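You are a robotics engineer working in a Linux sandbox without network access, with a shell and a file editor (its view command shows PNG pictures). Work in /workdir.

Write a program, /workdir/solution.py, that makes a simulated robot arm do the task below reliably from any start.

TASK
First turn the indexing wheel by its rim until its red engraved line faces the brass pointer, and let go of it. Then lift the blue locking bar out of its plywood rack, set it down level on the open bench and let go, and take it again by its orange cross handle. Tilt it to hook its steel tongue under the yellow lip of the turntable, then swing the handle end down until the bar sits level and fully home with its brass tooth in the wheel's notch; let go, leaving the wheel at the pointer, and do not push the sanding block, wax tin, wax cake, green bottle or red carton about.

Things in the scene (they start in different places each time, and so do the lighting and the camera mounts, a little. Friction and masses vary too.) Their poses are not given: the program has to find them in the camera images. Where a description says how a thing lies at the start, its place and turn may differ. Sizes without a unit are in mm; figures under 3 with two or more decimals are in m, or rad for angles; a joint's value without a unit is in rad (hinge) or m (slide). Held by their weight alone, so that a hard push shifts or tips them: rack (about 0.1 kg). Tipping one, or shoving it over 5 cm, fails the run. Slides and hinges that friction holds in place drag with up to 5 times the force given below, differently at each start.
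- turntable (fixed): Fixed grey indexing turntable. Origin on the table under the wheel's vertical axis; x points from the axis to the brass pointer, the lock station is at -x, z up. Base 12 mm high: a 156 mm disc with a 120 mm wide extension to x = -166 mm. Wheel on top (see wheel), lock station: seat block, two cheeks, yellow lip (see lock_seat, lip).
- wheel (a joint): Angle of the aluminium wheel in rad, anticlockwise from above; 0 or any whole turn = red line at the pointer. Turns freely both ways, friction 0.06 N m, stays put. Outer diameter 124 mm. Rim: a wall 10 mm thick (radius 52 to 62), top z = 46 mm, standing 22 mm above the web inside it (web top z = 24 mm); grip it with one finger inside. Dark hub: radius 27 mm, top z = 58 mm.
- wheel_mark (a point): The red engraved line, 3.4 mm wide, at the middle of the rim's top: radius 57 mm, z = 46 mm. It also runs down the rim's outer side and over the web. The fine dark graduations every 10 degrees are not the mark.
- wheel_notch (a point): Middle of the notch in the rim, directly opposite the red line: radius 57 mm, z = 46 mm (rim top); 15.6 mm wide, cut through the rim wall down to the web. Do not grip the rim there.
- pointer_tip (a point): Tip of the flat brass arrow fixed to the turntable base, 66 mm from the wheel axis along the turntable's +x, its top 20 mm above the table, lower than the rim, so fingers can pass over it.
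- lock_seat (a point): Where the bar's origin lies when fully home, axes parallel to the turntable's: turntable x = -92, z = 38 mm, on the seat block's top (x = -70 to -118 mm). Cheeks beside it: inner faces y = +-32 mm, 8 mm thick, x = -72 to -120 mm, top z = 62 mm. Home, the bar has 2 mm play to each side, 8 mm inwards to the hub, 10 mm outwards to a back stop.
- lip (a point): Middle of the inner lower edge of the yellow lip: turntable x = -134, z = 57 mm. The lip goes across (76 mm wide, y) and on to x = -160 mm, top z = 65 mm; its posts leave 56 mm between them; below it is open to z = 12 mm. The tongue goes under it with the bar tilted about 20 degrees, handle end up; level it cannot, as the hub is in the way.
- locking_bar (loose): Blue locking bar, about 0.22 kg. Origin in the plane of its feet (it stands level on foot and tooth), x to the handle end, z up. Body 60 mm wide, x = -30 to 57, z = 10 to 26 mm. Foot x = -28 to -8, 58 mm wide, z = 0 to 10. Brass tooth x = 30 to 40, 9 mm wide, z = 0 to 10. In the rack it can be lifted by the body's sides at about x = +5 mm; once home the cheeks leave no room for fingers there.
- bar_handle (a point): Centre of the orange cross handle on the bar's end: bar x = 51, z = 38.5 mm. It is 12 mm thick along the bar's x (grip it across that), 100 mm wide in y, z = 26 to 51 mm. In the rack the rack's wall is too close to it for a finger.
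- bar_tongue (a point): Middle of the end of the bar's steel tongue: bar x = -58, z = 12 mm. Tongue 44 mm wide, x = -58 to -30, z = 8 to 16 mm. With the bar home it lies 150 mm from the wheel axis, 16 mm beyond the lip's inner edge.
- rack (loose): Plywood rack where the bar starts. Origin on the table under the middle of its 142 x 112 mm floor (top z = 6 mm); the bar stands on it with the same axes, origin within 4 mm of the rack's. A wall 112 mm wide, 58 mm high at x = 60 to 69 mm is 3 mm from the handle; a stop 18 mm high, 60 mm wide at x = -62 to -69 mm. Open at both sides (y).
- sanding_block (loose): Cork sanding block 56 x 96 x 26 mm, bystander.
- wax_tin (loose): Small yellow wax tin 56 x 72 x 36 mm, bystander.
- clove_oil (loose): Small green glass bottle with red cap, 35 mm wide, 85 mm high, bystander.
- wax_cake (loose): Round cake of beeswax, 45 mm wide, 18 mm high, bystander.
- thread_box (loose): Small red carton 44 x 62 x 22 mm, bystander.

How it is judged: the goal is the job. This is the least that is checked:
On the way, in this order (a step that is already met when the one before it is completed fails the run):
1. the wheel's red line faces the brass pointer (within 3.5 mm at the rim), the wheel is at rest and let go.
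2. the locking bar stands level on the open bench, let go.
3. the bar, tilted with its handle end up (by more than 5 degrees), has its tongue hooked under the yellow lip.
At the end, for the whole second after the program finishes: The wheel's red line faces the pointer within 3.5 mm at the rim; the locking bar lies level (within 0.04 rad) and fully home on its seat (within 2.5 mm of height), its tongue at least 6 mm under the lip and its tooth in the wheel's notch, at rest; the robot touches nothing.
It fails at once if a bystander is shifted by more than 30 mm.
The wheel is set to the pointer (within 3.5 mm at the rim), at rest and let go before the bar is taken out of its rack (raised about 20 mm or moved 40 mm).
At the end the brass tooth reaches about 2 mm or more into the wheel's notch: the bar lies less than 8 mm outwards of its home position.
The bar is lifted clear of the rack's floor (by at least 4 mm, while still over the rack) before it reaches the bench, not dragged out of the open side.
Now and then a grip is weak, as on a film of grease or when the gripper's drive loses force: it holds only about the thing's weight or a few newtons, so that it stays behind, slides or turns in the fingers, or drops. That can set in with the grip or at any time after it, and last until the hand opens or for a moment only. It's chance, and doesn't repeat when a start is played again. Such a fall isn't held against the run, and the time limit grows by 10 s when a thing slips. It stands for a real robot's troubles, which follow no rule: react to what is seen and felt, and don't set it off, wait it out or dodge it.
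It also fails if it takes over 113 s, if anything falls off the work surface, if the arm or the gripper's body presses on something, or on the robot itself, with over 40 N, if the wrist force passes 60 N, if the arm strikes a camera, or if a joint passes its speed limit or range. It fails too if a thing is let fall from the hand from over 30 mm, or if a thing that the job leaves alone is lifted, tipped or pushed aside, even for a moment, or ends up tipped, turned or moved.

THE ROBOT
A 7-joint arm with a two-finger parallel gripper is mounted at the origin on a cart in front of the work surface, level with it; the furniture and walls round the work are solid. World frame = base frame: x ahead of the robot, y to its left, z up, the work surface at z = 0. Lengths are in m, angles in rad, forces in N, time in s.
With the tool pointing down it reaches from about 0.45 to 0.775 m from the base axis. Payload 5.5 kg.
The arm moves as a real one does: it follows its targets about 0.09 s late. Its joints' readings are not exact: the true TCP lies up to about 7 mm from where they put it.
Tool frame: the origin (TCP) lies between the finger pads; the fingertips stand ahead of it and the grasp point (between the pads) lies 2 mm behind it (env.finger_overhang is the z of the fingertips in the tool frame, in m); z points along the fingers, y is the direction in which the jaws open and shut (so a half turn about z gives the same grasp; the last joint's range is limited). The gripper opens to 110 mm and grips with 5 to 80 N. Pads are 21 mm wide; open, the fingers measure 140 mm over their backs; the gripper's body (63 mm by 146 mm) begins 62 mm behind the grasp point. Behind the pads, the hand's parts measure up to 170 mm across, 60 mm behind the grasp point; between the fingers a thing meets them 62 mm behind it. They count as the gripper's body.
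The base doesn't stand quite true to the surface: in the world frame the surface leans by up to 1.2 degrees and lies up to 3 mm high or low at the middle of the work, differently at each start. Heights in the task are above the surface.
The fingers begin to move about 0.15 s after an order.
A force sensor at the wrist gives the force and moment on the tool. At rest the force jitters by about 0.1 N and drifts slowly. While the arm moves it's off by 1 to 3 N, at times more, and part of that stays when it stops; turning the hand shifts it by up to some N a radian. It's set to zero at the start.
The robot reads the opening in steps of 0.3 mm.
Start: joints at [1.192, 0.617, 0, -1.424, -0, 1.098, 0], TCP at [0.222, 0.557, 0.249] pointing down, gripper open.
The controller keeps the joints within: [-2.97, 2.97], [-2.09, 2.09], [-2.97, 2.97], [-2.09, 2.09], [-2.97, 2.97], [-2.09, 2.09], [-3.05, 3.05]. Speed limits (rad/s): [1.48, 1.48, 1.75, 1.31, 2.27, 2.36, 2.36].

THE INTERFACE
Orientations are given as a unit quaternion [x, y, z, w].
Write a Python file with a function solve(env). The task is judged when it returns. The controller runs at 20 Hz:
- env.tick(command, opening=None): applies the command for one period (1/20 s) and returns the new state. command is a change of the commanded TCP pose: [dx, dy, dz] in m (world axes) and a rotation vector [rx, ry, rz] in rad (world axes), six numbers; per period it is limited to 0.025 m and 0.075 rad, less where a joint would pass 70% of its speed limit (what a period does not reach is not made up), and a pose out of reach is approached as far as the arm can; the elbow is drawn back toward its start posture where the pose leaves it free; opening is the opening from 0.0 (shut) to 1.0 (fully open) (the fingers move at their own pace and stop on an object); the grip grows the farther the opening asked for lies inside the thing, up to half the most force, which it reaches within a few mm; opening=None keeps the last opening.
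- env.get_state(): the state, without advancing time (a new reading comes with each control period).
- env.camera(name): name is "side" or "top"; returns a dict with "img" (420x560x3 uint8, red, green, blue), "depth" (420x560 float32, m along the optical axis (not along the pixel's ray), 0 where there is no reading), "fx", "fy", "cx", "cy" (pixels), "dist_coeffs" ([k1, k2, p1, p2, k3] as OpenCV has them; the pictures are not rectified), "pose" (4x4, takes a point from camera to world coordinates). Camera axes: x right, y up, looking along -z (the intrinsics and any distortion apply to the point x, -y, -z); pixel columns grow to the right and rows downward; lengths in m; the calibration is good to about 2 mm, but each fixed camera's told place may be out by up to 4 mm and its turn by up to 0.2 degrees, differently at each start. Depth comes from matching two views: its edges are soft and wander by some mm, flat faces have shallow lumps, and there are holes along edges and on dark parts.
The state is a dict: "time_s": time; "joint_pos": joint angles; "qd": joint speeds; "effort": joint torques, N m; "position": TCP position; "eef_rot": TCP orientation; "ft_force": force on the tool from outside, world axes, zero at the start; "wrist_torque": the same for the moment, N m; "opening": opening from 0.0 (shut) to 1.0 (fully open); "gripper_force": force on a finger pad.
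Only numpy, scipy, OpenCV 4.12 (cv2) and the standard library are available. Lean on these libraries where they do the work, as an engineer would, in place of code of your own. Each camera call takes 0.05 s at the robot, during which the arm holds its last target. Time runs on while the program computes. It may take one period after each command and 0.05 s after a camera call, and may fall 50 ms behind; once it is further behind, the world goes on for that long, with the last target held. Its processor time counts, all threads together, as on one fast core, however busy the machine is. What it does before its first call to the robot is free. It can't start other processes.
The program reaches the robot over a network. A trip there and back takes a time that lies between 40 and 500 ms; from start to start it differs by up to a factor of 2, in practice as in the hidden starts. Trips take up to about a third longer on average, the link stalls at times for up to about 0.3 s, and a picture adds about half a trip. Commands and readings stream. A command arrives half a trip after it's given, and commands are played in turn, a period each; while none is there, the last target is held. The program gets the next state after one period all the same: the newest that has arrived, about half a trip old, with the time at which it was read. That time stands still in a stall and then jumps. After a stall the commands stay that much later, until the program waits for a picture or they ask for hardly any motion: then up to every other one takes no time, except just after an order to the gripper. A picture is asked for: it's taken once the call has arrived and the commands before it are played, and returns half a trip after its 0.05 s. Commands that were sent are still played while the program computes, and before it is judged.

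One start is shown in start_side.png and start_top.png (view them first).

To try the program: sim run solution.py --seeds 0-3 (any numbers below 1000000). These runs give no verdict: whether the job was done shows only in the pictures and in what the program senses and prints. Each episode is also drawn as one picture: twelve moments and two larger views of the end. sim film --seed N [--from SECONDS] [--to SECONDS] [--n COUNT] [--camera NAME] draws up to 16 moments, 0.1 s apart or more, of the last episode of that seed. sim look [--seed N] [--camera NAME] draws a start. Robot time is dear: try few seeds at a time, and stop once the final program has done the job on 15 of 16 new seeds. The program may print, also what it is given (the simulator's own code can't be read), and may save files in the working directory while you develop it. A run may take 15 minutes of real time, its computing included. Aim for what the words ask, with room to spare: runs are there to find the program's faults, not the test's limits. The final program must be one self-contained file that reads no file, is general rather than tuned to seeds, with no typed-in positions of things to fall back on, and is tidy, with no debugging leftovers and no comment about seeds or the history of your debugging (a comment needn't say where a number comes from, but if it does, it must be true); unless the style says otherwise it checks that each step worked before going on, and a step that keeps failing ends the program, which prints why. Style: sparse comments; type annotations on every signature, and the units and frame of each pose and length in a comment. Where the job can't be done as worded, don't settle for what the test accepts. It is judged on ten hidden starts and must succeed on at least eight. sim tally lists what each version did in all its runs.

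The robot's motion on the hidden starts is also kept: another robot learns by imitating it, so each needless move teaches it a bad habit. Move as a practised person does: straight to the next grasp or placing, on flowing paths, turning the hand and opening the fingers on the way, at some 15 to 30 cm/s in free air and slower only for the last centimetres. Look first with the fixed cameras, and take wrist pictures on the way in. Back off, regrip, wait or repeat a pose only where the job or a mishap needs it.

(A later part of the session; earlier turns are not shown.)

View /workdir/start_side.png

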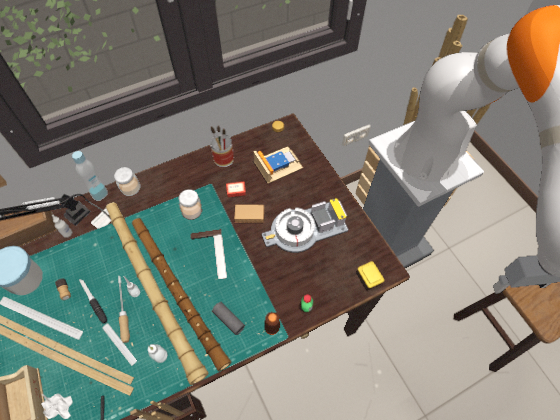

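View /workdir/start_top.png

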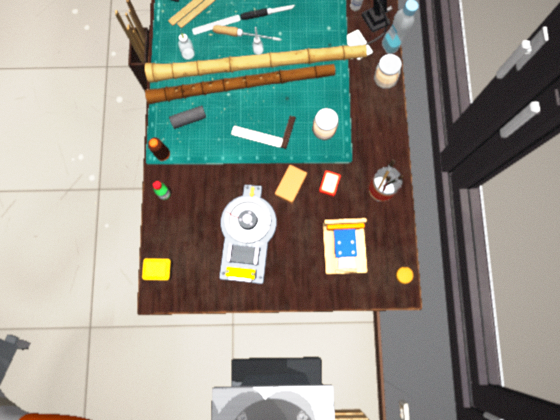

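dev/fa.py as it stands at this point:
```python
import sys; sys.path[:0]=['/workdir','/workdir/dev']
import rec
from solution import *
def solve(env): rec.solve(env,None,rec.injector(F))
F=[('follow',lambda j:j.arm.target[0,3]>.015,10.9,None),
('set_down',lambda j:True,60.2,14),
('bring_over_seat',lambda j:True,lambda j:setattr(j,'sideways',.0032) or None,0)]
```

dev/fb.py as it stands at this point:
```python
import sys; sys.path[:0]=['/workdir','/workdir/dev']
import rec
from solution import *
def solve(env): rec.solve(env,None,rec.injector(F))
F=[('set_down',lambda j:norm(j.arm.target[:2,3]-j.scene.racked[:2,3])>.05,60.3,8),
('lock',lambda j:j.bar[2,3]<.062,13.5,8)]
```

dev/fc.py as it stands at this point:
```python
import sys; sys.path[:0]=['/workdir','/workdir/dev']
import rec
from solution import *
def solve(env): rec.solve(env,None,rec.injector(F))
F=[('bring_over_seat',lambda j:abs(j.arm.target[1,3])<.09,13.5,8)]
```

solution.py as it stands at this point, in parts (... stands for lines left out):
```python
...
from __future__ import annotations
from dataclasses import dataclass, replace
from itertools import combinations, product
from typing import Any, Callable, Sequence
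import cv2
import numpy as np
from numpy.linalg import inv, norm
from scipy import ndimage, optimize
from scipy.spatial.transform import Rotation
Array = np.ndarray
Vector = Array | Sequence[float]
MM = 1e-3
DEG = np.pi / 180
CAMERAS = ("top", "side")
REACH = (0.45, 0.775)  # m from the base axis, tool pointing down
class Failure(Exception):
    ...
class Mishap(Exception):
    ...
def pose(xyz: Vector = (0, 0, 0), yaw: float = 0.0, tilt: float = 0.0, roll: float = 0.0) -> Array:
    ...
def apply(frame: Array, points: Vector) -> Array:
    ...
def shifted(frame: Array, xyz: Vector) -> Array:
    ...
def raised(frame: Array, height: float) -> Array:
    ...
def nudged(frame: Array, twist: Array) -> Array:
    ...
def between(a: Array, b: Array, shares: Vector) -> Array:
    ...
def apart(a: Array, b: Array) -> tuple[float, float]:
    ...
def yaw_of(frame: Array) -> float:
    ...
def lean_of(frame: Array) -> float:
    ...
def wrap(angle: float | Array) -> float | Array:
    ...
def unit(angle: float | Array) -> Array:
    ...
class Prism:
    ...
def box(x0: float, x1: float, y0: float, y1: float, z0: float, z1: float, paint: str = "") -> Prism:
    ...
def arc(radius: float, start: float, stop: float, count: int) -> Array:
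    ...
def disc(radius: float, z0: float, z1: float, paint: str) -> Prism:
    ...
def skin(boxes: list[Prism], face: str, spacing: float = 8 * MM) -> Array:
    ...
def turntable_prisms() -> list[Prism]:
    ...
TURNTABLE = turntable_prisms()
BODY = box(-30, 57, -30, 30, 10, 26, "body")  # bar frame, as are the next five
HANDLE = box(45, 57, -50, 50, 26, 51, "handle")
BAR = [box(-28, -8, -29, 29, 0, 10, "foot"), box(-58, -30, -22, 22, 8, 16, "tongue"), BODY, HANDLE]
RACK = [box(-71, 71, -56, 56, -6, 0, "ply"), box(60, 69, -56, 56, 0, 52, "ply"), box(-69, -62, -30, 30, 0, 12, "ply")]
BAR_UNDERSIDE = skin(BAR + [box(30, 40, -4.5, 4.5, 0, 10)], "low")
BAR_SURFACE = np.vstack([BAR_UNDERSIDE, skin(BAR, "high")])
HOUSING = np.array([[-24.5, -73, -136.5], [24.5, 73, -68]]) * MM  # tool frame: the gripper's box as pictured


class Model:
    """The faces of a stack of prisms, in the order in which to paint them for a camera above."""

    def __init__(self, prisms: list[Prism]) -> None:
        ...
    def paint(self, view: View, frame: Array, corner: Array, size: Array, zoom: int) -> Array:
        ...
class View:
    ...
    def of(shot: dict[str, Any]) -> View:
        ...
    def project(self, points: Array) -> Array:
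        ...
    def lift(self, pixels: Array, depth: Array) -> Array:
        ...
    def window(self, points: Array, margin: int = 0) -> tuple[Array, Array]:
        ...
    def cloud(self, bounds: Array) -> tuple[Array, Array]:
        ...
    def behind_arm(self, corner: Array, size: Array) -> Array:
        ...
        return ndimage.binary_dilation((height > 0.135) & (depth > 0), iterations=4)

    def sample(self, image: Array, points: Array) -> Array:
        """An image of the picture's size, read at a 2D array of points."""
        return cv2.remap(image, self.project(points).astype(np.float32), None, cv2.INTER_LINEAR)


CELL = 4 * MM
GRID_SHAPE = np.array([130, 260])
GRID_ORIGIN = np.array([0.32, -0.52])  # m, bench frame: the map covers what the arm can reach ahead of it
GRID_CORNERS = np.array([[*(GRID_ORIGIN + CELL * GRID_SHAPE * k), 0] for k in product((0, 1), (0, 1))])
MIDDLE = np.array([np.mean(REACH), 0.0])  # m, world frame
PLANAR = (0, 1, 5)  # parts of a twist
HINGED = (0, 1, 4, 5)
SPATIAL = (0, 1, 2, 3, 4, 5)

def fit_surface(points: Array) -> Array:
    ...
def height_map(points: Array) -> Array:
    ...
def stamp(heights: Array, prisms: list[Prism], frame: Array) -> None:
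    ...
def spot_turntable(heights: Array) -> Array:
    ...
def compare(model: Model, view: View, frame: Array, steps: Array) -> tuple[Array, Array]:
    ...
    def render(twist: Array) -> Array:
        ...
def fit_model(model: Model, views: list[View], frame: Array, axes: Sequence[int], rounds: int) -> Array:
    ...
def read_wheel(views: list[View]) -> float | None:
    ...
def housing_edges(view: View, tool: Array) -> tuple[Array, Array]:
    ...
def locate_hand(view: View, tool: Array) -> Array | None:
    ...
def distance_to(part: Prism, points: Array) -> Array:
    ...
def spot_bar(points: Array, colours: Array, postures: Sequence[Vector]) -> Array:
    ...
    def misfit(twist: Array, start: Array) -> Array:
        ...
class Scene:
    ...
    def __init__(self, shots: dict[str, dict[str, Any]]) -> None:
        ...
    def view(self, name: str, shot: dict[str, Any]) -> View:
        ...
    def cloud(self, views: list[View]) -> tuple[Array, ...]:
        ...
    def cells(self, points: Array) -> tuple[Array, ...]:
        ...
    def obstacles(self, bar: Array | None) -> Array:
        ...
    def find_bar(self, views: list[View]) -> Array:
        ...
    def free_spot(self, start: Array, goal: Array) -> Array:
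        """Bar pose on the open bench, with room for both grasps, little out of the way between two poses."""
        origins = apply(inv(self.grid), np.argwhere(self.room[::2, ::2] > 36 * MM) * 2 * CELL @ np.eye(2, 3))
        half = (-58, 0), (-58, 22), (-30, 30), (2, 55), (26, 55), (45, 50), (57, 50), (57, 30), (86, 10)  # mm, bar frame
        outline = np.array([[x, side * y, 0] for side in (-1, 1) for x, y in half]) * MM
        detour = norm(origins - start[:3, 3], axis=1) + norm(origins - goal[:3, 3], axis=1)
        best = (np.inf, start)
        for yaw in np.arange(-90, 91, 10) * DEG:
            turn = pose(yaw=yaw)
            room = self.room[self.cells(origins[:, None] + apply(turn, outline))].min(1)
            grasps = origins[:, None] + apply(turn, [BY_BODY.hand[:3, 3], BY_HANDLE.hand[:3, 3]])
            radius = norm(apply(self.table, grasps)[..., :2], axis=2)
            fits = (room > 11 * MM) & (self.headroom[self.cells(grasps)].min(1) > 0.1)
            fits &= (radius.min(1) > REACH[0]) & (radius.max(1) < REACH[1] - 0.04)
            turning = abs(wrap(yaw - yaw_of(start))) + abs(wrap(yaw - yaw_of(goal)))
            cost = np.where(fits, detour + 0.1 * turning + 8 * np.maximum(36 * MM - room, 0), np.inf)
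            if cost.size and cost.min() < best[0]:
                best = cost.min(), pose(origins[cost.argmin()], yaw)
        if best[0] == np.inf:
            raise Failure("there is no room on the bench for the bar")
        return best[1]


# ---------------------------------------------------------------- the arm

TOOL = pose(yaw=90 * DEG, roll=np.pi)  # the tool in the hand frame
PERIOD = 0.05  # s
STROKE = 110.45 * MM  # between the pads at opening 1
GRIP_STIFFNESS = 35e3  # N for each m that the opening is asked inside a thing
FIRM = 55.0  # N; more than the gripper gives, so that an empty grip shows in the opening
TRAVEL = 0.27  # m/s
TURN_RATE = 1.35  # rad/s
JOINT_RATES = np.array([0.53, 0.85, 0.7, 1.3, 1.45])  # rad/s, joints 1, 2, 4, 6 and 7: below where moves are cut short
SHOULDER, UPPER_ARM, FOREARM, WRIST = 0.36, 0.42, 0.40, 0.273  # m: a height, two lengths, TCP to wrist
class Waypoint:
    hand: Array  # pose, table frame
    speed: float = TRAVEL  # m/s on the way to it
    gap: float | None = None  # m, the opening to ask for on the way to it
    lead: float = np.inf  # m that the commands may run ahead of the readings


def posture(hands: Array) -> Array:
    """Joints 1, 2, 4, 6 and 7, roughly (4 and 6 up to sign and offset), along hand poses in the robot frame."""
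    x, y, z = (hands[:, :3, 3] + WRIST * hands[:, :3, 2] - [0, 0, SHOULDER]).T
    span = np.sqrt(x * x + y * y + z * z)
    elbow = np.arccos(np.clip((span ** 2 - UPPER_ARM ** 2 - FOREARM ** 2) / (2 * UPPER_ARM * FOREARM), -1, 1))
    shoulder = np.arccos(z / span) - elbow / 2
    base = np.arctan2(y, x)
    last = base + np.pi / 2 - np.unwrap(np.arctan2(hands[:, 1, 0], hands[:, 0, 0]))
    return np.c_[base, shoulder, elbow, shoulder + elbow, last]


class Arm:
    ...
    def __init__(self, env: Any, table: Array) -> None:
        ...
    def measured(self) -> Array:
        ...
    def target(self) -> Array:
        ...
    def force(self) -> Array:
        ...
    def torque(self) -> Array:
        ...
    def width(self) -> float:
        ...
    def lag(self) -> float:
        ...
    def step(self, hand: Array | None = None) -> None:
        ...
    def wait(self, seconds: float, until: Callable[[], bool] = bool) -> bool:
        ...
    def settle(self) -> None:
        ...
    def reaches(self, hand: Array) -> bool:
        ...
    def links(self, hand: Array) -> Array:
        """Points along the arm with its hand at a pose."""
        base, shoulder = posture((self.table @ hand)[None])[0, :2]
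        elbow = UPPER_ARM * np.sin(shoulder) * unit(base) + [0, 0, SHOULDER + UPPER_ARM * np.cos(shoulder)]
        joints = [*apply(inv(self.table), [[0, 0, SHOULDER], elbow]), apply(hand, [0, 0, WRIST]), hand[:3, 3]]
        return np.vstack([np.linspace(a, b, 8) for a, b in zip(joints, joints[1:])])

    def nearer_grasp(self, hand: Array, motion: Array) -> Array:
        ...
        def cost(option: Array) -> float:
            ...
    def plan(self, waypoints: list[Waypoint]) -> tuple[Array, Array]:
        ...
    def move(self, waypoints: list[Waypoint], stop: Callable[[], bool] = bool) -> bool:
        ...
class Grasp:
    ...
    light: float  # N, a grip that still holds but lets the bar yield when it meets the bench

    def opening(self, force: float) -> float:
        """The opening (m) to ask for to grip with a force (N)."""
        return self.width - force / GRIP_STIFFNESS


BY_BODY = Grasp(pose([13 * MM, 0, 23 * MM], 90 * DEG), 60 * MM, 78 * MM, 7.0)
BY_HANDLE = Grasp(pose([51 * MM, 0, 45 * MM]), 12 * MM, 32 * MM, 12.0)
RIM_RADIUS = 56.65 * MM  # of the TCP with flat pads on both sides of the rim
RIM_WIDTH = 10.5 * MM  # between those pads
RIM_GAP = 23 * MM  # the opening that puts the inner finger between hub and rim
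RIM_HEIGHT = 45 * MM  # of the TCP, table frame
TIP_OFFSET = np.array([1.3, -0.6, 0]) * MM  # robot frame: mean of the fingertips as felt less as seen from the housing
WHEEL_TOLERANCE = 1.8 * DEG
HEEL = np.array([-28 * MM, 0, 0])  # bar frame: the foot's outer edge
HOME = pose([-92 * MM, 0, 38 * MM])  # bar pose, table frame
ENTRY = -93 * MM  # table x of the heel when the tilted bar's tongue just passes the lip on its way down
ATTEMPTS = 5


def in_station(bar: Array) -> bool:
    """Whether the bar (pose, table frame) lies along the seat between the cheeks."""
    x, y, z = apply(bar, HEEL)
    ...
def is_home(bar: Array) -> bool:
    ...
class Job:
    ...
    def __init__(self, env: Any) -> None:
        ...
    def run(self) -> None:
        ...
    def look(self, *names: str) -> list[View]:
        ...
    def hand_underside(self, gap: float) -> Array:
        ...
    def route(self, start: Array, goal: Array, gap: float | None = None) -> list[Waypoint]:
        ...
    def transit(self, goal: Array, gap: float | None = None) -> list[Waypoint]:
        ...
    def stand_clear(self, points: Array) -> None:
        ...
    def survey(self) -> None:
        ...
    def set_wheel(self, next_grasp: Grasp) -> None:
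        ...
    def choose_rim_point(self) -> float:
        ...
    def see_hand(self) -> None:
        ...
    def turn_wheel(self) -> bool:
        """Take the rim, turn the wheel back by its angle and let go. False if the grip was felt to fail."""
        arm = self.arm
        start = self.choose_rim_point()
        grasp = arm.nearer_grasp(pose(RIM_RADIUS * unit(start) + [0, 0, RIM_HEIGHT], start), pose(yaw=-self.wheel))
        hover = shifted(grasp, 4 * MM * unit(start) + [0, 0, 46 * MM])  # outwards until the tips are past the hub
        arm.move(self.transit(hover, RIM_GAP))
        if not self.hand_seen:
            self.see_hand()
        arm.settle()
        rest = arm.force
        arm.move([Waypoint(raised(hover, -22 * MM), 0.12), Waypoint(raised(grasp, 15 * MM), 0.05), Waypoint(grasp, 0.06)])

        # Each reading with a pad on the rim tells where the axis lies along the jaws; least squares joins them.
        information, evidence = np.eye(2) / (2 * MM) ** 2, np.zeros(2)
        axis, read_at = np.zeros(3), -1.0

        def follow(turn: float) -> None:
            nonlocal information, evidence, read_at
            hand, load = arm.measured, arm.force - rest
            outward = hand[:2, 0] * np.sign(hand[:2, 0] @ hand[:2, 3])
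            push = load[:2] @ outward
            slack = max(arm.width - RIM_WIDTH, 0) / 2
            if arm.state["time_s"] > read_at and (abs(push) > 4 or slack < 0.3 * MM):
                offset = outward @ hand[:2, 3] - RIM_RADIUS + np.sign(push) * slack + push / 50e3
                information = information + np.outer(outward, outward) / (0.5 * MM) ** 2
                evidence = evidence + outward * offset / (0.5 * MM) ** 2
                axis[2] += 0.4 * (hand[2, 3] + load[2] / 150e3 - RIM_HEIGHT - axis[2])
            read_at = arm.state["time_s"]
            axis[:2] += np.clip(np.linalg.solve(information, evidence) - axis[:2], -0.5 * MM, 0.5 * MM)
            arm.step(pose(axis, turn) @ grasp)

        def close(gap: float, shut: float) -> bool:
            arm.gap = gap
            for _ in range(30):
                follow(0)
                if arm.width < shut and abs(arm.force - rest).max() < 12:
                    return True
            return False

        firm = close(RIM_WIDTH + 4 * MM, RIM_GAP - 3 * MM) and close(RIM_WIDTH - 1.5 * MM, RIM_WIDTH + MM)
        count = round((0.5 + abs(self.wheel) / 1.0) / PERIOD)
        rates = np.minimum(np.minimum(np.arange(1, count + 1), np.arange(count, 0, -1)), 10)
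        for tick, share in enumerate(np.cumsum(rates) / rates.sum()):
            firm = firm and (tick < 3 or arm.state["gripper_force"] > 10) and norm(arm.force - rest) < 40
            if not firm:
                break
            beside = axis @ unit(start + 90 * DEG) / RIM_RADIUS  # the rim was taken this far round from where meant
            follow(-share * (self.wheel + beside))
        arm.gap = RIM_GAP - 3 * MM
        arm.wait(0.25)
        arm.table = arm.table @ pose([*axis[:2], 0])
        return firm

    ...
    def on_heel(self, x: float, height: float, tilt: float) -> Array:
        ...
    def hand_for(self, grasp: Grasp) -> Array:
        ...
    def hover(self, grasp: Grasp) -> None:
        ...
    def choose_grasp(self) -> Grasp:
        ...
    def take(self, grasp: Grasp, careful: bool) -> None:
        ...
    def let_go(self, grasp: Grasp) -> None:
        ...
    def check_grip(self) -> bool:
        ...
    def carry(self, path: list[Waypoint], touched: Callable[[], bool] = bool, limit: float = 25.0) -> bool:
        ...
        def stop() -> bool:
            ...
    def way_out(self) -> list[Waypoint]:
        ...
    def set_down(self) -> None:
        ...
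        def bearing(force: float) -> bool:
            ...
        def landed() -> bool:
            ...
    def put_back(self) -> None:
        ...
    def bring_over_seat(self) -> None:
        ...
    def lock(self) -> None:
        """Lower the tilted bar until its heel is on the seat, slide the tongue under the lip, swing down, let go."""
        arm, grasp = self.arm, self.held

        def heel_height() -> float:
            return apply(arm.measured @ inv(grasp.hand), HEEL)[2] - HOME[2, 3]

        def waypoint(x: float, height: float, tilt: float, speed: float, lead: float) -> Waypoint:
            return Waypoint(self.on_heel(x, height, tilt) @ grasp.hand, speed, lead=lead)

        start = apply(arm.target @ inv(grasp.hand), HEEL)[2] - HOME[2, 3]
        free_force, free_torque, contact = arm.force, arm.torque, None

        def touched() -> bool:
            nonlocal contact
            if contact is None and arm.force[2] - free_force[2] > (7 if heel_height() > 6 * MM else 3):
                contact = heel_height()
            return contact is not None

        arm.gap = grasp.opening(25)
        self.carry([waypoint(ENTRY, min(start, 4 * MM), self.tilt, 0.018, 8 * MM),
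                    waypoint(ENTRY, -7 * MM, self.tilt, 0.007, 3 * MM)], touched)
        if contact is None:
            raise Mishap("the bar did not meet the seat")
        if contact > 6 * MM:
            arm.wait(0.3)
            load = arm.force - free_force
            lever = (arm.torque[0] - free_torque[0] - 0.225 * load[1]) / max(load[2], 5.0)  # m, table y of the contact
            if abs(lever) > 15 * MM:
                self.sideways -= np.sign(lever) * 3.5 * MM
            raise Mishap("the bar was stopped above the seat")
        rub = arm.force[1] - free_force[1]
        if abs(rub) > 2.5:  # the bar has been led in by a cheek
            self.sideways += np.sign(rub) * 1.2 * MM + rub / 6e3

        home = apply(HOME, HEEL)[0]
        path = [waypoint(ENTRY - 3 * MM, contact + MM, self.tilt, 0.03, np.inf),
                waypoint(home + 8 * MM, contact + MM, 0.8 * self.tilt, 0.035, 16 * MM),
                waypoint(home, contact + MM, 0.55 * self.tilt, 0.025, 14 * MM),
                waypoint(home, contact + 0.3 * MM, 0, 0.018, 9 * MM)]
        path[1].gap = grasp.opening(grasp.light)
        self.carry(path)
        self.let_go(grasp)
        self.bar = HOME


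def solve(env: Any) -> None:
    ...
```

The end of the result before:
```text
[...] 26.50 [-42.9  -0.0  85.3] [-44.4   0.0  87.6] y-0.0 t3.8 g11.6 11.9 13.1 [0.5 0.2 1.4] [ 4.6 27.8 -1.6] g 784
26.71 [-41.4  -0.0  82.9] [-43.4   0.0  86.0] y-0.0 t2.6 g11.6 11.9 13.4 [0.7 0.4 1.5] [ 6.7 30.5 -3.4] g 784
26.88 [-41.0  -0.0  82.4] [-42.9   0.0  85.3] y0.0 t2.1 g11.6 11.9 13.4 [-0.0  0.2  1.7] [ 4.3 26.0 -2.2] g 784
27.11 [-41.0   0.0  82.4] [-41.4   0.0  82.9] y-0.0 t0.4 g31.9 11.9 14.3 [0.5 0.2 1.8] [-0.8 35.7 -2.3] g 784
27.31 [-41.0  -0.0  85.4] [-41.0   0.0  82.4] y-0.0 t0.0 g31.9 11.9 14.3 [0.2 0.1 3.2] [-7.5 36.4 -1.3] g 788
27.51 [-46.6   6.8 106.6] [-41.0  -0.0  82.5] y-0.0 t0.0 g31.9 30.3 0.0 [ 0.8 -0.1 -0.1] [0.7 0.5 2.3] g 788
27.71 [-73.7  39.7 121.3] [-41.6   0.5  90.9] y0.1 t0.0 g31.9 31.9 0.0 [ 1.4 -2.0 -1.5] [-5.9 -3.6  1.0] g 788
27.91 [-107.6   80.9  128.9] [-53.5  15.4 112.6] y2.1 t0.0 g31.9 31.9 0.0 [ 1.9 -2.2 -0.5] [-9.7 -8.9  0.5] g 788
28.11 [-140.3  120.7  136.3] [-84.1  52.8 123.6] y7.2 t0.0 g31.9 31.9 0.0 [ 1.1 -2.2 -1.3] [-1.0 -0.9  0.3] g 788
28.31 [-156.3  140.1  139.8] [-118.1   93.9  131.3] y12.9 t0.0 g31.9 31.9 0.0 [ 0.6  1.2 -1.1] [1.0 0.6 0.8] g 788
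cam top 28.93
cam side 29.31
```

```bash
cd /workdir && sim run dev/fa.py --seeds 11 2>&1 | tail -30; sim run dev/fb.py --seeds 12 2>&1 | tail -30
```

```text
seed 11: ran (40.3 s, 0.98 s of it while the program computed)
  peaks (forces smoothed over 0.04 s; joint_speed as a share of its limit): {'wrist_N': 14.59, 'joint_speed': 0.52}
  printed:
    log /workdir/data/r17541_a68d.pkl
    4.2 see_hand [2.68 1.13 0.5 ] wheel 72.3 spot [ -75.03 -159.06    0.  ] tilt 18
    7.1 INJECT follow [  51.86 -276.89    6.     20.26    0.      0.  ]
    Turning again: the wheel is 6.7 degrees off.
    16.7 set_wheel 0.32 axis [-1.04 -1.79]
    18.1 INJECT set_down [  51.82 -276.86    5.99   20.26    0.      0.  ]
    Looking again: the bar slipped out of the fingers.
    21.3 survey [  51.43 -279.29    6.     21.2     0.      0.  ] 0.32
    26.8 set_down
    29.4 INJECT bring_over_seat [ -75.01 -159.05    0.01    0.     -0.     -0.  ]
    36.6 lock z -0.87 F [0.52 0.27 2.42]
    38.8 survey [-93.8    0.3   35.86   0.38   4.37   0.27] 0.17
    The bar is home and the wheel is at the pointer.
seed 11 drawn, picture: /workdir/pics/film_20_11.png
1 run
seed 12: ran (50.95 s, 1.38 s of it while the program computed)
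  peaks (forces smoothed over 0.04 s; joint_speed as a share of its limit): {'wrist_N': 13.93, 'joint_speed': 0.58}
  printed:
    log /workdir/data/r17616_d680.pkl
    4.0 see_hand [3.1  4.65 0.44] wheel 94.0 spot [ -63.56 -224.73   20.  ] tilt 18
    11.1 set_wheel -0.28 axis [-0.   -0.46]
    13.2 INJECT set_down [ -52.55 -437.27   35.34   22.86    0.03    0.01]
    Looking again: the bar slipped out of the fingers.
    16.1 survey [ -66.55 -295.55    2.24   -6.41    5.94   -9.97] -0.28
    23.4 set_down
    Looking again: the bar is back on the bench.
    25.4 survey [ -63.   -225.58    0.     20.4     0.      0.  ] -0.28
    30.2 set_down
    36.0 INJECT lock [-66.47  -0.03  61.4    0.   -17.99  -0.01]
    Looking again: the bar slipped out of the fingers.
    39.2 survey [-72.69   0.02  40.94   0.57  -5.69   0.1 ] -0.29
    47.2 lock z -1.5 F [-0.38  0.28  0.35]
    49.4 survey [-93.23  -0.86  35.42   0.1    3.14  -1.89] -0.3
    The bar is home and the wheel is at the pointer.
seed 12 drawn, picture: /workdir/pics/film_21_12.png
1 run
```

View /workdir/pics/film_21_12.png

```bash
cd /workdir && sim tally | tail -5; sim run dev/fc.py --seeds 13 2>&1 | tail -30
```

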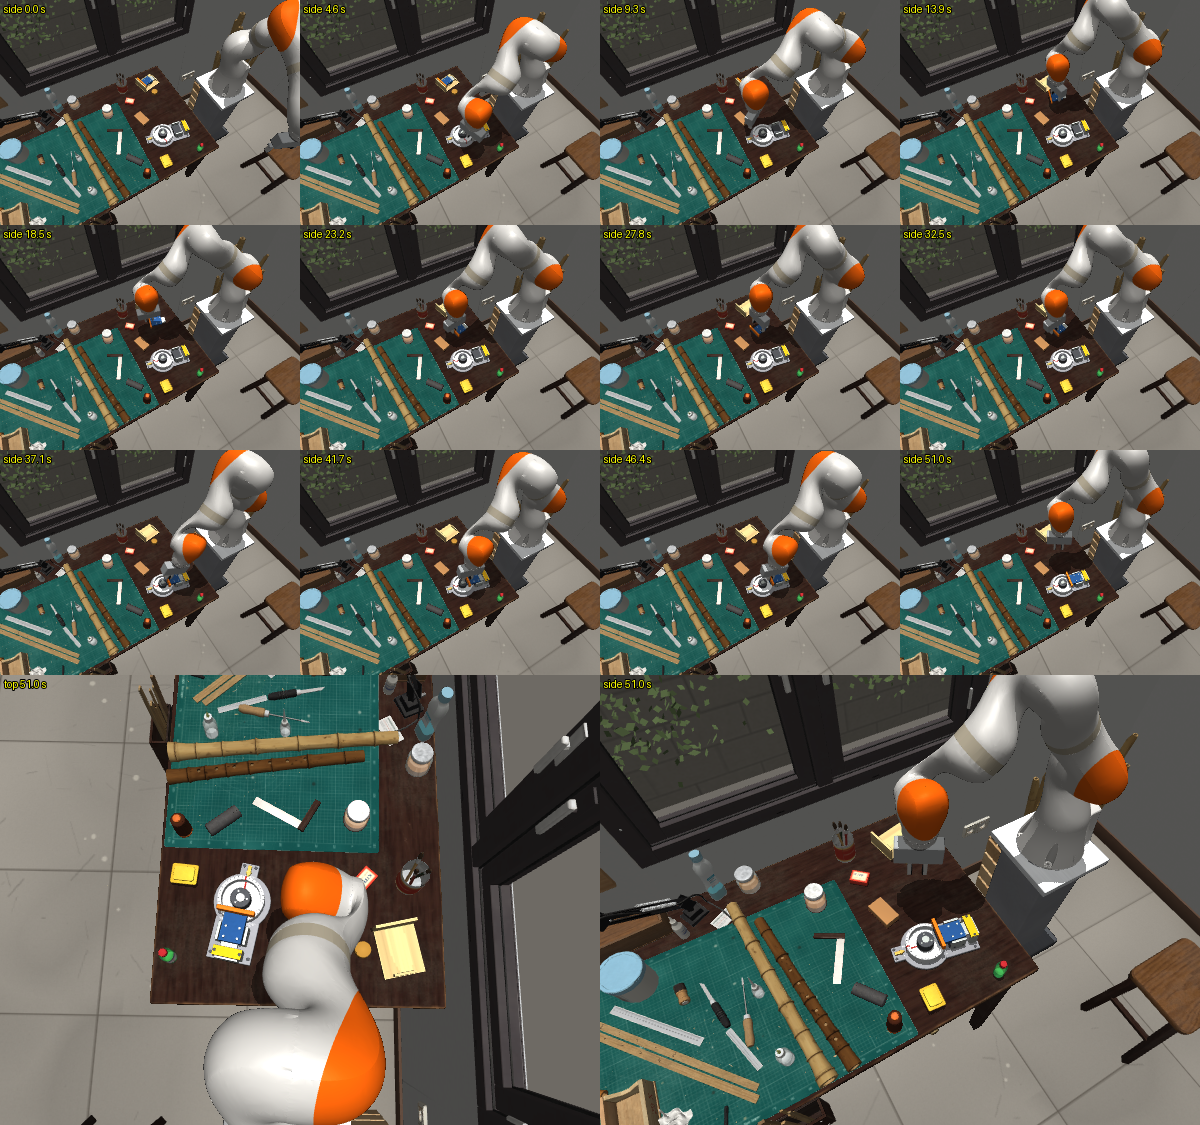

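```text
version 7, dev/fa.py: 2 runs, on seeds 6,11; peak wrist force 52 N, highest fall 0 mm, largest shift of a thing to be left alone 0 mm
version 8, dev/fb.py: 2 runs, on seeds 7,12; peak wrist force 16 N, highest fall 16 mm, largest shift of a thing to be left alone 3 mm
version 9, dev/fc.py: 1 runs, on seeds 8; peak wrist force 50 N, highest fall 2 mm, largest shift of a thing to be left alone 0 mm
version 10, dev/rec.py: 2 runs, on seeds 9-10; peak wrist force 21 N, highest fall 0 mm, largest shift of a thing to be left alone 0 mm
The program as it stands hasn't run.
seed 13: ran (42.41 s, 0.96 s of it while the program computed)
  peaks (forces smoothed over 0.04 s; joint_speed as a share of its limit): {'wrist_N': 14.14, 'joint_speed': 0.55}
  printed:
    log /workdir/data/r17716_c9f3.pkl
    3.7 see_hand [3.06 4.69 4.29] wheel 65.8 spot [ -65.08 -230.57   20.  ] tilt 18
    10.3 set_wheel -0.51 axis [0.49 0.78]
    14.2 set_down
    17.8 INJECT bring_over_seat [ -65.79 -193.74   29.61   16.8    -2.86   -0.46]
    Looking again: the bar slipped out of the fingers.
    21.0 survey [ -65.83 -129.85    0.     71.77    0.      0.  ] -0.31
    28.0 set_down
    38.7 lock z -0.57 F [-0.55  0.18  3.01]
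    40.8 survey [-92.96  -1.45  36.81  -0.04   2.56   0.01] -0.29
    The bar is home and the wheel is at the pointer.
seed 13 drawn, picture: /workdir/pics/film_22_13.png
1 run
```

```bash
cd /workdir && cat dev/t3.py; ls data
```

```text
import sys,time; sys.path[:0]=['dev','.']
import pickle
from solution import *
cv2.setNumThreads(1)
np.set_printoptions(suppress=True,precision=2,linewidth=200)
t=[]
for k in range(6):
    d=pickle.load(open(f'data/cap{k}.pkl','rb')); t0=time.process_time()
    S=Scene({n:d[n][0] for n in CAMERAS}); t1=time.process_time(); spot=S.free_spot(S.racked,HOME); t2=time.process_time()
    vs=[S.view(n,d[n][1]) for n in CAMERAS]; r=S.find_bar(vs)
    e=lambda T:np.r_[T[:3,3]/MM,Rotation.from_matrix(T[:3,:3]).as_euler('ZYX',True)]
    print(k,S.wheel/DEG,e(inv(S.racked)@r),e(S.table)[[0,1,3]],e(spot)[[0,1,3]],time.process_time()-t2,t1-t0,t2-t1)
    v=vs[0]; im=cv2.resize(d['top'][0]['img'][...,::-1],None,fx=2,fy=2,interpolation=cv2.INTER_CUBIC)
    for T,col in((S.racked,(0,0,255)),(spot,(0,255,0))):
        for p in BAR: cv2.polylines(im,[np.round(v.project(apply(T,np.c_[p.outline,[p.high]*4]))*2+.5).astype(np.int32)],True,col)
    hm=cv2.applyColorMap(np.clip(S.heights/.1*255,0,255).astype(np.uint8),cv2.COLORMAP_TURBO); hm[S.room==0]//=2
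    t.append(np.vstack([im[260:640,240:880],cv2.resize(hm[::-1,::-1],(640,320),interpolation=cv2.INTER_NEAREST)]))
cv2.imwrite('pics/v.png',np.vstack([np.hstack(t[:3]),np.hstack(t[3:])]))

cap0.pkl
cap1.pkl
cap2.pkl
cap3.pkl
cap4.pkl
cap5.pkl
exp1.pkl
r15525_1ee6.pkl
r15582_acb1.pkl
r15695_1f5d.pkl
r16471_1f5d.pkl
r16471_2853.pkl
r16471_d824.pkl
r16667_a820.pkl
r16852_80c4.pkl
r16933_fe65.pkl
r17454_2e90.pkl
r17454_5d7d.pkl
r17541_a68d.pkl
r17616_d680.pkl
r17716_c9f3.pkl
```

```bash
cd /workdir && cp solution.py dev/sol_prev.py && python3 - <<'E'
s=open('solution.py').read()
old='''        detour = norm(origins - start[:3, 3], axis=1) + norm(origins - goal[:3, 3], axis=1)
'''
new='''        detour = np.zeros(len(origins))
        for end in (start, goal):  # a stretch on which the bar passes over something counts more
            over = np.clip(1 - self.room[self.cells(np.linspace(origins, end[:3, 3], 16))] / (50 * MM), 0, 1)
            detour += norm(origins - end[:3, 3], axis=1) * (1 + 2 * over.mean(0))
'''
assert old in s
open('solution.py','w').write(s.replace(old,new))
E
cat > dev/t10.py <<'E'
import sys,time,glob; sys.path[:0]=['dev','.']
import pickle, sol_prev
from solution import *
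cv2.setNumThreads(1)
def first(f):
    if 'cap' in f: d=pickle.load(open(f,'rb')); return {n:d[n][0] for n in CAMERAS}
    h=open(f,'rb'); return {l[1]:l[2] for l in (pickle.load(h),pickle.load(h))}
t=[]
for f in (sorted(glob.glob('data/cap*'))+sorted(glob.glob('data/r*'))[6:])[-12:]:
    sh=first(f); S=Scene(sh); t0=time.process_time(); spot=S.free_spot(S.racked,HOME); print(time.process_time()-t0)
    old=sol_prev.Scene.free_spot(S,S.racked,HOME)
    v=S.view('top',sh['top']); im=cv2.resize(sh['top']['img'][...,::-1],None,fx=1.5,fy=1.5,interpolation=cv2.INTER_CUBIC)
    for T,col in((old,(0,0,255)),(spot,(0,255,0))):
        for p in BAR: cv2.polylines(im,[np.round(v.project(apply(T,np.c_[p.outline,[p.high]*4]))*1.5+.5).astype(np.int32)],True,col)
        cv2.polylines(im,[np.round(v.project(np.array([S.racked[:3,3],T[:3,3],HOME[:3,3]]))*1.5).astype(np.int32)],False,col)
    t.append(im[195:480,180:660])
cv2.imwrite('pics/v.png',np.vstack([np.hstack(t[i:i+3]) for i in range(0,12,3)]))
E
export OMP_NUM_THREADS=1 OPENBLAS_NUM_THREADS=1; python3 dev/t10.py
```

View /workdir/pics/v.png

```text
0.04720983200000006
0.043671439999999784
0.0398530720000001
0.03756539300000039
0.03972801699999984
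0.03588630600000009
0.0467721920000006
0.04342304499999994
0.05157860199999931
0.029264372000000094
0.03105212900000076
0.0653797780000005
```

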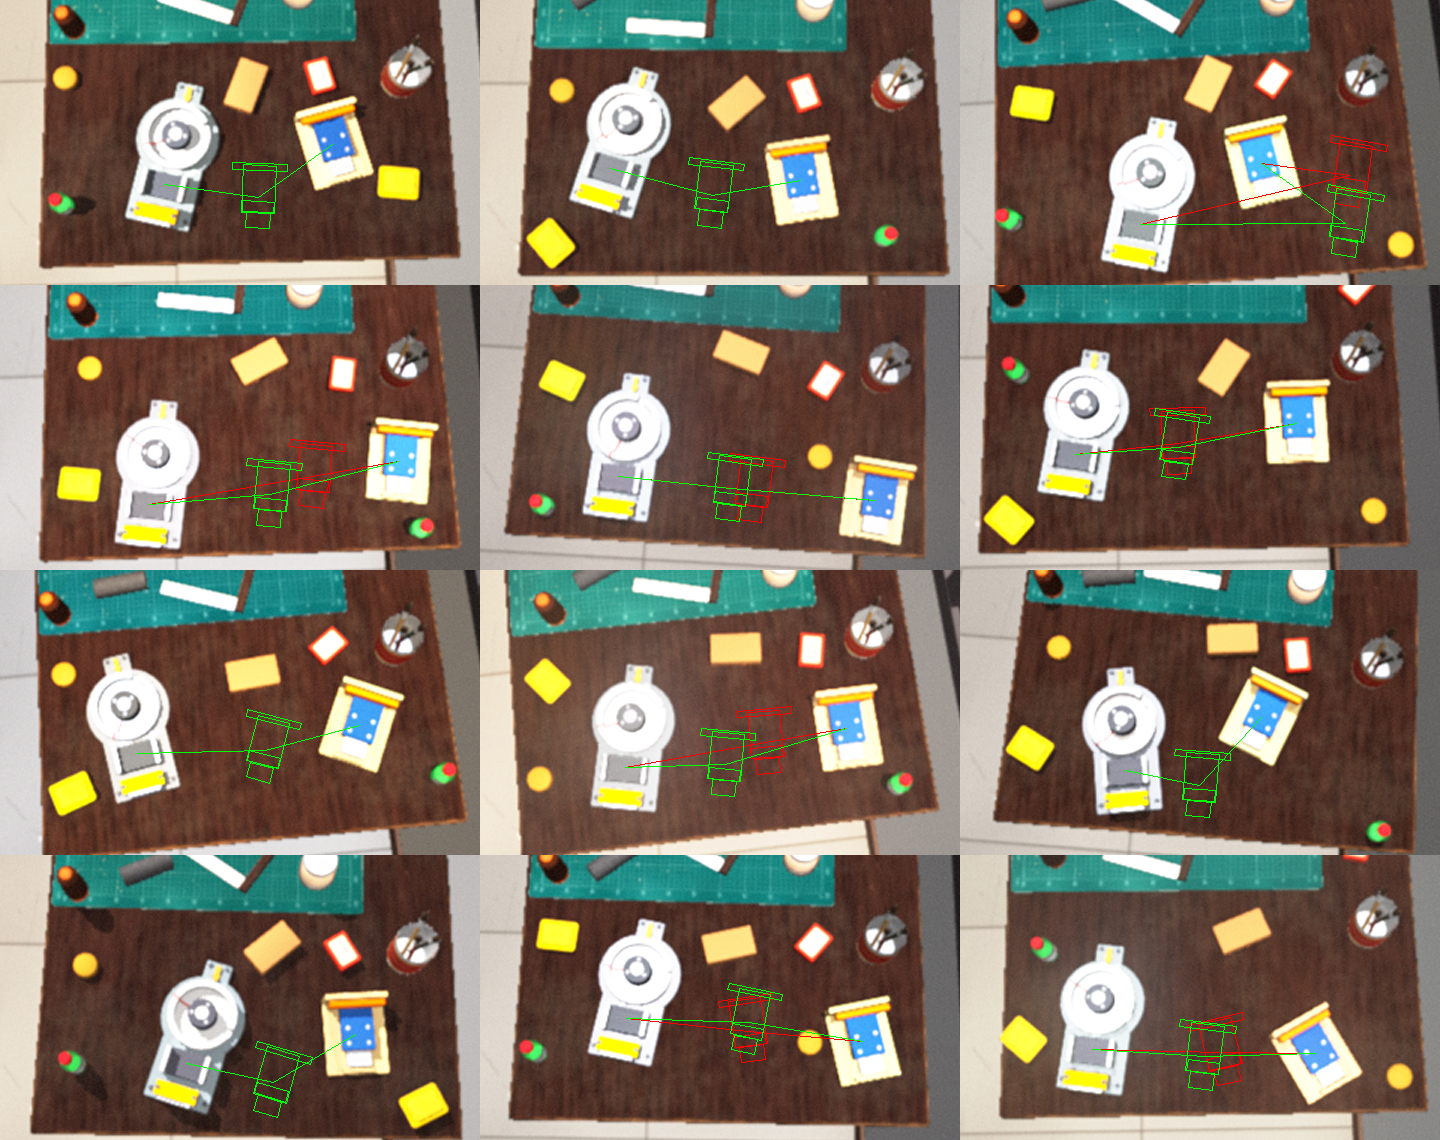

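```bash
cd /workdir && cp dev/sol_prev.py solution.py && python3 - <<'E'
import ast,re
s=open('solution.py').read(); t=ast.parse(s)
for n in ast.walk(t):
    if isinstance(n,ast.FunctionDef):
        miss=[a.arg for a in n.args.args if a.annotation is None and a.arg!='self']
        if miss or n.returns is None: print('ann',n.name,miss)
        for a in n.args.args:
            if a.arg!='self' and not any(isinstance(x,ast.Name) and x.id==a.arg for x in ast.walk(n)): print('unused arg',n.name,a.arg)
        st={x.id for x in ast.walk(n) if isinstance(x,ast.Name) and isinstance(x.ctx,ast.Store)}
        ld={x.id for x in ast.walk(n) if isinstance(x,ast.Name) and isinstance(x.ctx,ast.Load)}
        if st-ld-{'_'}: print('unused local',n.name,st-ld)
names=set(re.findall(r'(?:def|class) (\w+)',s))|set(re.findall(r'^([A-Z_]+) =',s,re.M))|set(re.findall(r'self\.(\w+) =',s))|{a.asname or a.name for n in t.body if isinstance(n,(ast.Import,ast.ImportFrom)) for a in n.names}
for n in names:
    if len(re.findall(r'\b'+n+r'\b',s))<2: print('once',n)
print(max(map(len,s.splitlines())), sum(len(l)>120 for l in s.splitlines()))
for i,l in enumerate(s.splitlines(),1):
    if len(l)>120: print(i,l)
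E
```

```text
once annotations
124 6
535         half = (-58, 0), (-58, 22), (-30, 30), (2, 55), (26, 55), (45, 50), (57, 50), (57, 30), (86, 10)  # mm, bar frame
672         spans = np.max([norm(np.diff(poses[:, :3, 3], axis=0), axis=1) / np.repeat([w.speed for w in waypoints], pieces),
699             progress = min(progress + brake * np.clip(3 * (1 - self.lag / waypoints[passed].lead), 0, 1), len(hands) - 1)
921         arm.move([Waypoint(raised(hover, -22 * MM), 0.12), Waypoint(raised(grasp, 15 * MM), 0.05), Waypoint(grasp, 0.06)])
995             if clear and lean_of(hand) < 52 * DEG and self.arm.reaches(hand) and self.arm.reaches(self.spot @ grasp.hand):
1061             return [Waypoint(tilted @ grasp, 0.04), Waypoint(self.on_heel(ENTRY, height + 6 * MM, self.tilt) @ grasp, 0.04)]
```

```bash
cd /workdir && python3 - <<'E'
s=open('solution.py').read()
def rep(a,b):
    global s
    assert s.count(a)==1,a
    s=s.replace(a,b)
rep('''        half = (-58, 0), (-58, 22), (-30, 30), (2, 55), (26, 55), (45, 50), (57, 50), (57, 30), (86, 10)  # mm, bar frame
        outline = np.array([[x, side * y, 0] for side in (-1, 1) for x, y in half]) * MM
''','''        half = (-58, 0), (-58, 22), (-30, 30), (2, 55), (26, 55), (45, 50), (57, 50), (57, 30), (86, 10)  # mm
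        outline = np.array([[x, side * y, 0] for side in (-1, 1) for x, y in half]) * MM  # bar frame, with fingers
''')
rep('''        spans = np.max([norm(np.diff(poses[:, :3, 3], axis=0), axis=1) / np.repeat([w.speed for w in waypoints], pieces),
''','''        speeds = np.repeat([waypoint.speed for waypoint in waypoints], pieces)
        spans = np.max([norm(np.diff(poses[:, :3, 3], axis=0), axis=1) / speeds,
''')
rep('''            progress = min(progress + brake * np.clip(3 * (1 - self.lag / waypoints[passed].lead), 0, 1), len(hands) - 1)
''','''            pace = brake * np.clip(3 * (1 - self.lag / waypoints[passed].lead), 0, 1)
            progress = min(progress + pace, len(hands) - 1)
''')
rep('''        arm.move([Waypoint(raised(hover, -22 * MM), 0.12), Waypoint(raised(grasp, 15 * MM), 0.05), Waypoint(grasp, 0.06)])
''','''        arm.move([Waypoint(raised(hover, -22 * MM), 0.12), Waypoint(raised(grasp, 15 * MM), 0.05),
                  Waypoint(grasp, 0.06)])
''')
rep('''            if clear and lean_of(hand) < 52 * DEG and self.arm.reaches(hand) and self.arm.reaches(self.spot @ grasp.hand):
''','''            if clear and lean_of(hand) < 52 * DEG and all(map(self.arm.reaches, (hand, self.spot @ grasp.hand))):
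''')
rep('''            return [Waypoint(tilted @ grasp, 0.04), Waypoint(self.on_heel(ENTRY, height + 6 * MM, self.tilt) @ grasp, 0.04)]
''','''            unhooked = self.on_heel(ENTRY, height + 6 * MM, self.tilt)
            return [Waypoint(tilted @ grasp, 0.04), Waypoint(unhooked @ grasp, 0.04)]
''')
rep("CELL = 4 * MM\n","CELL = 4 * MM  # m, of the height map\n")
rep("GRID_SHAPE = np.array([130, 260])\n","GRID_SHAPE = np.array([130, 260])  # cells\n")
rep("STROKE = 110.45 * MM  # between","STROKE = 110.45 * MM  # m between")
rep("RIM_RADIUS = 56.65 * MM  # of the TCP with","RIM_RADIUS = 56.65 * MM  # m from the wheel's axis to the TCP, with")
rep("RIM_WIDTH = 10.5 * MM  # between","RIM_WIDTH = 10.5 * MM  # m between")
rep("RIM_GAP = 23 * MM  # the opening","RIM_GAP = 23 * MM  # m, the opening")
rep("RIM_HEIGHT = 45 * MM  # of the TCP, table frame","RIM_HEIGHT = 45 * MM  # m, table z of the TCP")
rep("# robot frame: mean of the fingertips as felt less as seen from the housing","# m, robot frame: the fingertips as felt less as seen, on average")
rep("# bar frame: the foot's outer edge","# m, bar frame: the foot's outer edge")
rep("ENTRY = -93 * MM  # table x","ENTRY = -93 * MM  # m, table x")
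rep("# tool frame: the gripper's box","# m, tool frame: the gripper's box")
rep('''BY_BODY = Grasp(pose([13 * MM, 0, 23 * MM], 90 * DEG), 60 * MM, 78 * MM, 7.0)
''','''BY_BODY = Grasp(pose([13 * MM, 0, 23 * MM], 90 * DEG), 60 * MM, 78 * MM, 7.0)  # over the centre of mass
''')
rep("def posture(hands","def posture(hands") 
rep('''        """Points along the arm with its hand at a pose."""''','''        """Points (m) along the arm with its hand at a pose."""''')
rep("axis, read_at = np.zeros(3), -1.0\n","axis, read_at = np.zeros(3), -1.0  # m, the axis as felt; s\n")
rep("        home = apply(HOME, HEEL)[0]\n","        home = apply(HOME, HEEL)[0]  # m, table x of the heel\n")
rep("start = apply(arm.target @ inv(grasp.hand), HEEL)[2] - HOME[2, 3]\n","start = apply(arm.target @ inv(grasp.hand), HEEL)[2] - HOME[2, 3]  # m; all heights are above the seat\n")
open('solution.py','w').write(s)
print([i for i,l in enumerate(s.splitlines(),1) if len(l)>120])
E
sim run solution.py --seeds 100-103 2>&1 | tail -40
```

```text
[]
seed 100: ran (31.32 s, 0.6 s of it while the program computed)
  peaks (forces smoothed over 0.04 s; joint_speed as a share of its limit): {'wrist_N': 12.4, 'joint_speed': 0.54}
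  printed:
    The bar is home and the wheel is at the pointer.
seed 101: ran (28.11 s, 0.56 s of it while the program computed)
  peaks (forces smoothed over 0.04 s; joint_speed as a share of its limit): {'wrist_N': 15.53, 'joint_speed': 0.65}
  printed:
    The bar is home and the wheel is at the pointer.
seed 102: ran (28.46 s, 0.7 s of it while the program computed)
  peaks (forces smoothed over 0.04 s; joint_speed as a share of its limit): {'wrist_N': 13.0, 'joint_speed': 0.65}
  printed:
    The bar is home and the wheel is at the pointer.
seed 103: ran (31.87 s, 0.63 s of it while the program computed)
  peaks (forces smoothed over 0.04 s; joint_speed as a share of its limit): {'wrist_N': 13.69, 'joint_speed': 0.53}
  printed:
    The bar is home and the wheel is at the pointer.
seed 100 drawn, picture: /workdir/pics/film_26_100.png
seed 101 drawn, picture: /workdir/pics/film_26_101.png
seed 102 drawn, picture: /workdir/pics/film_26_102.png
seed 103 drawn, picture: /workdir/pics/film_26_103.png
4 run
```

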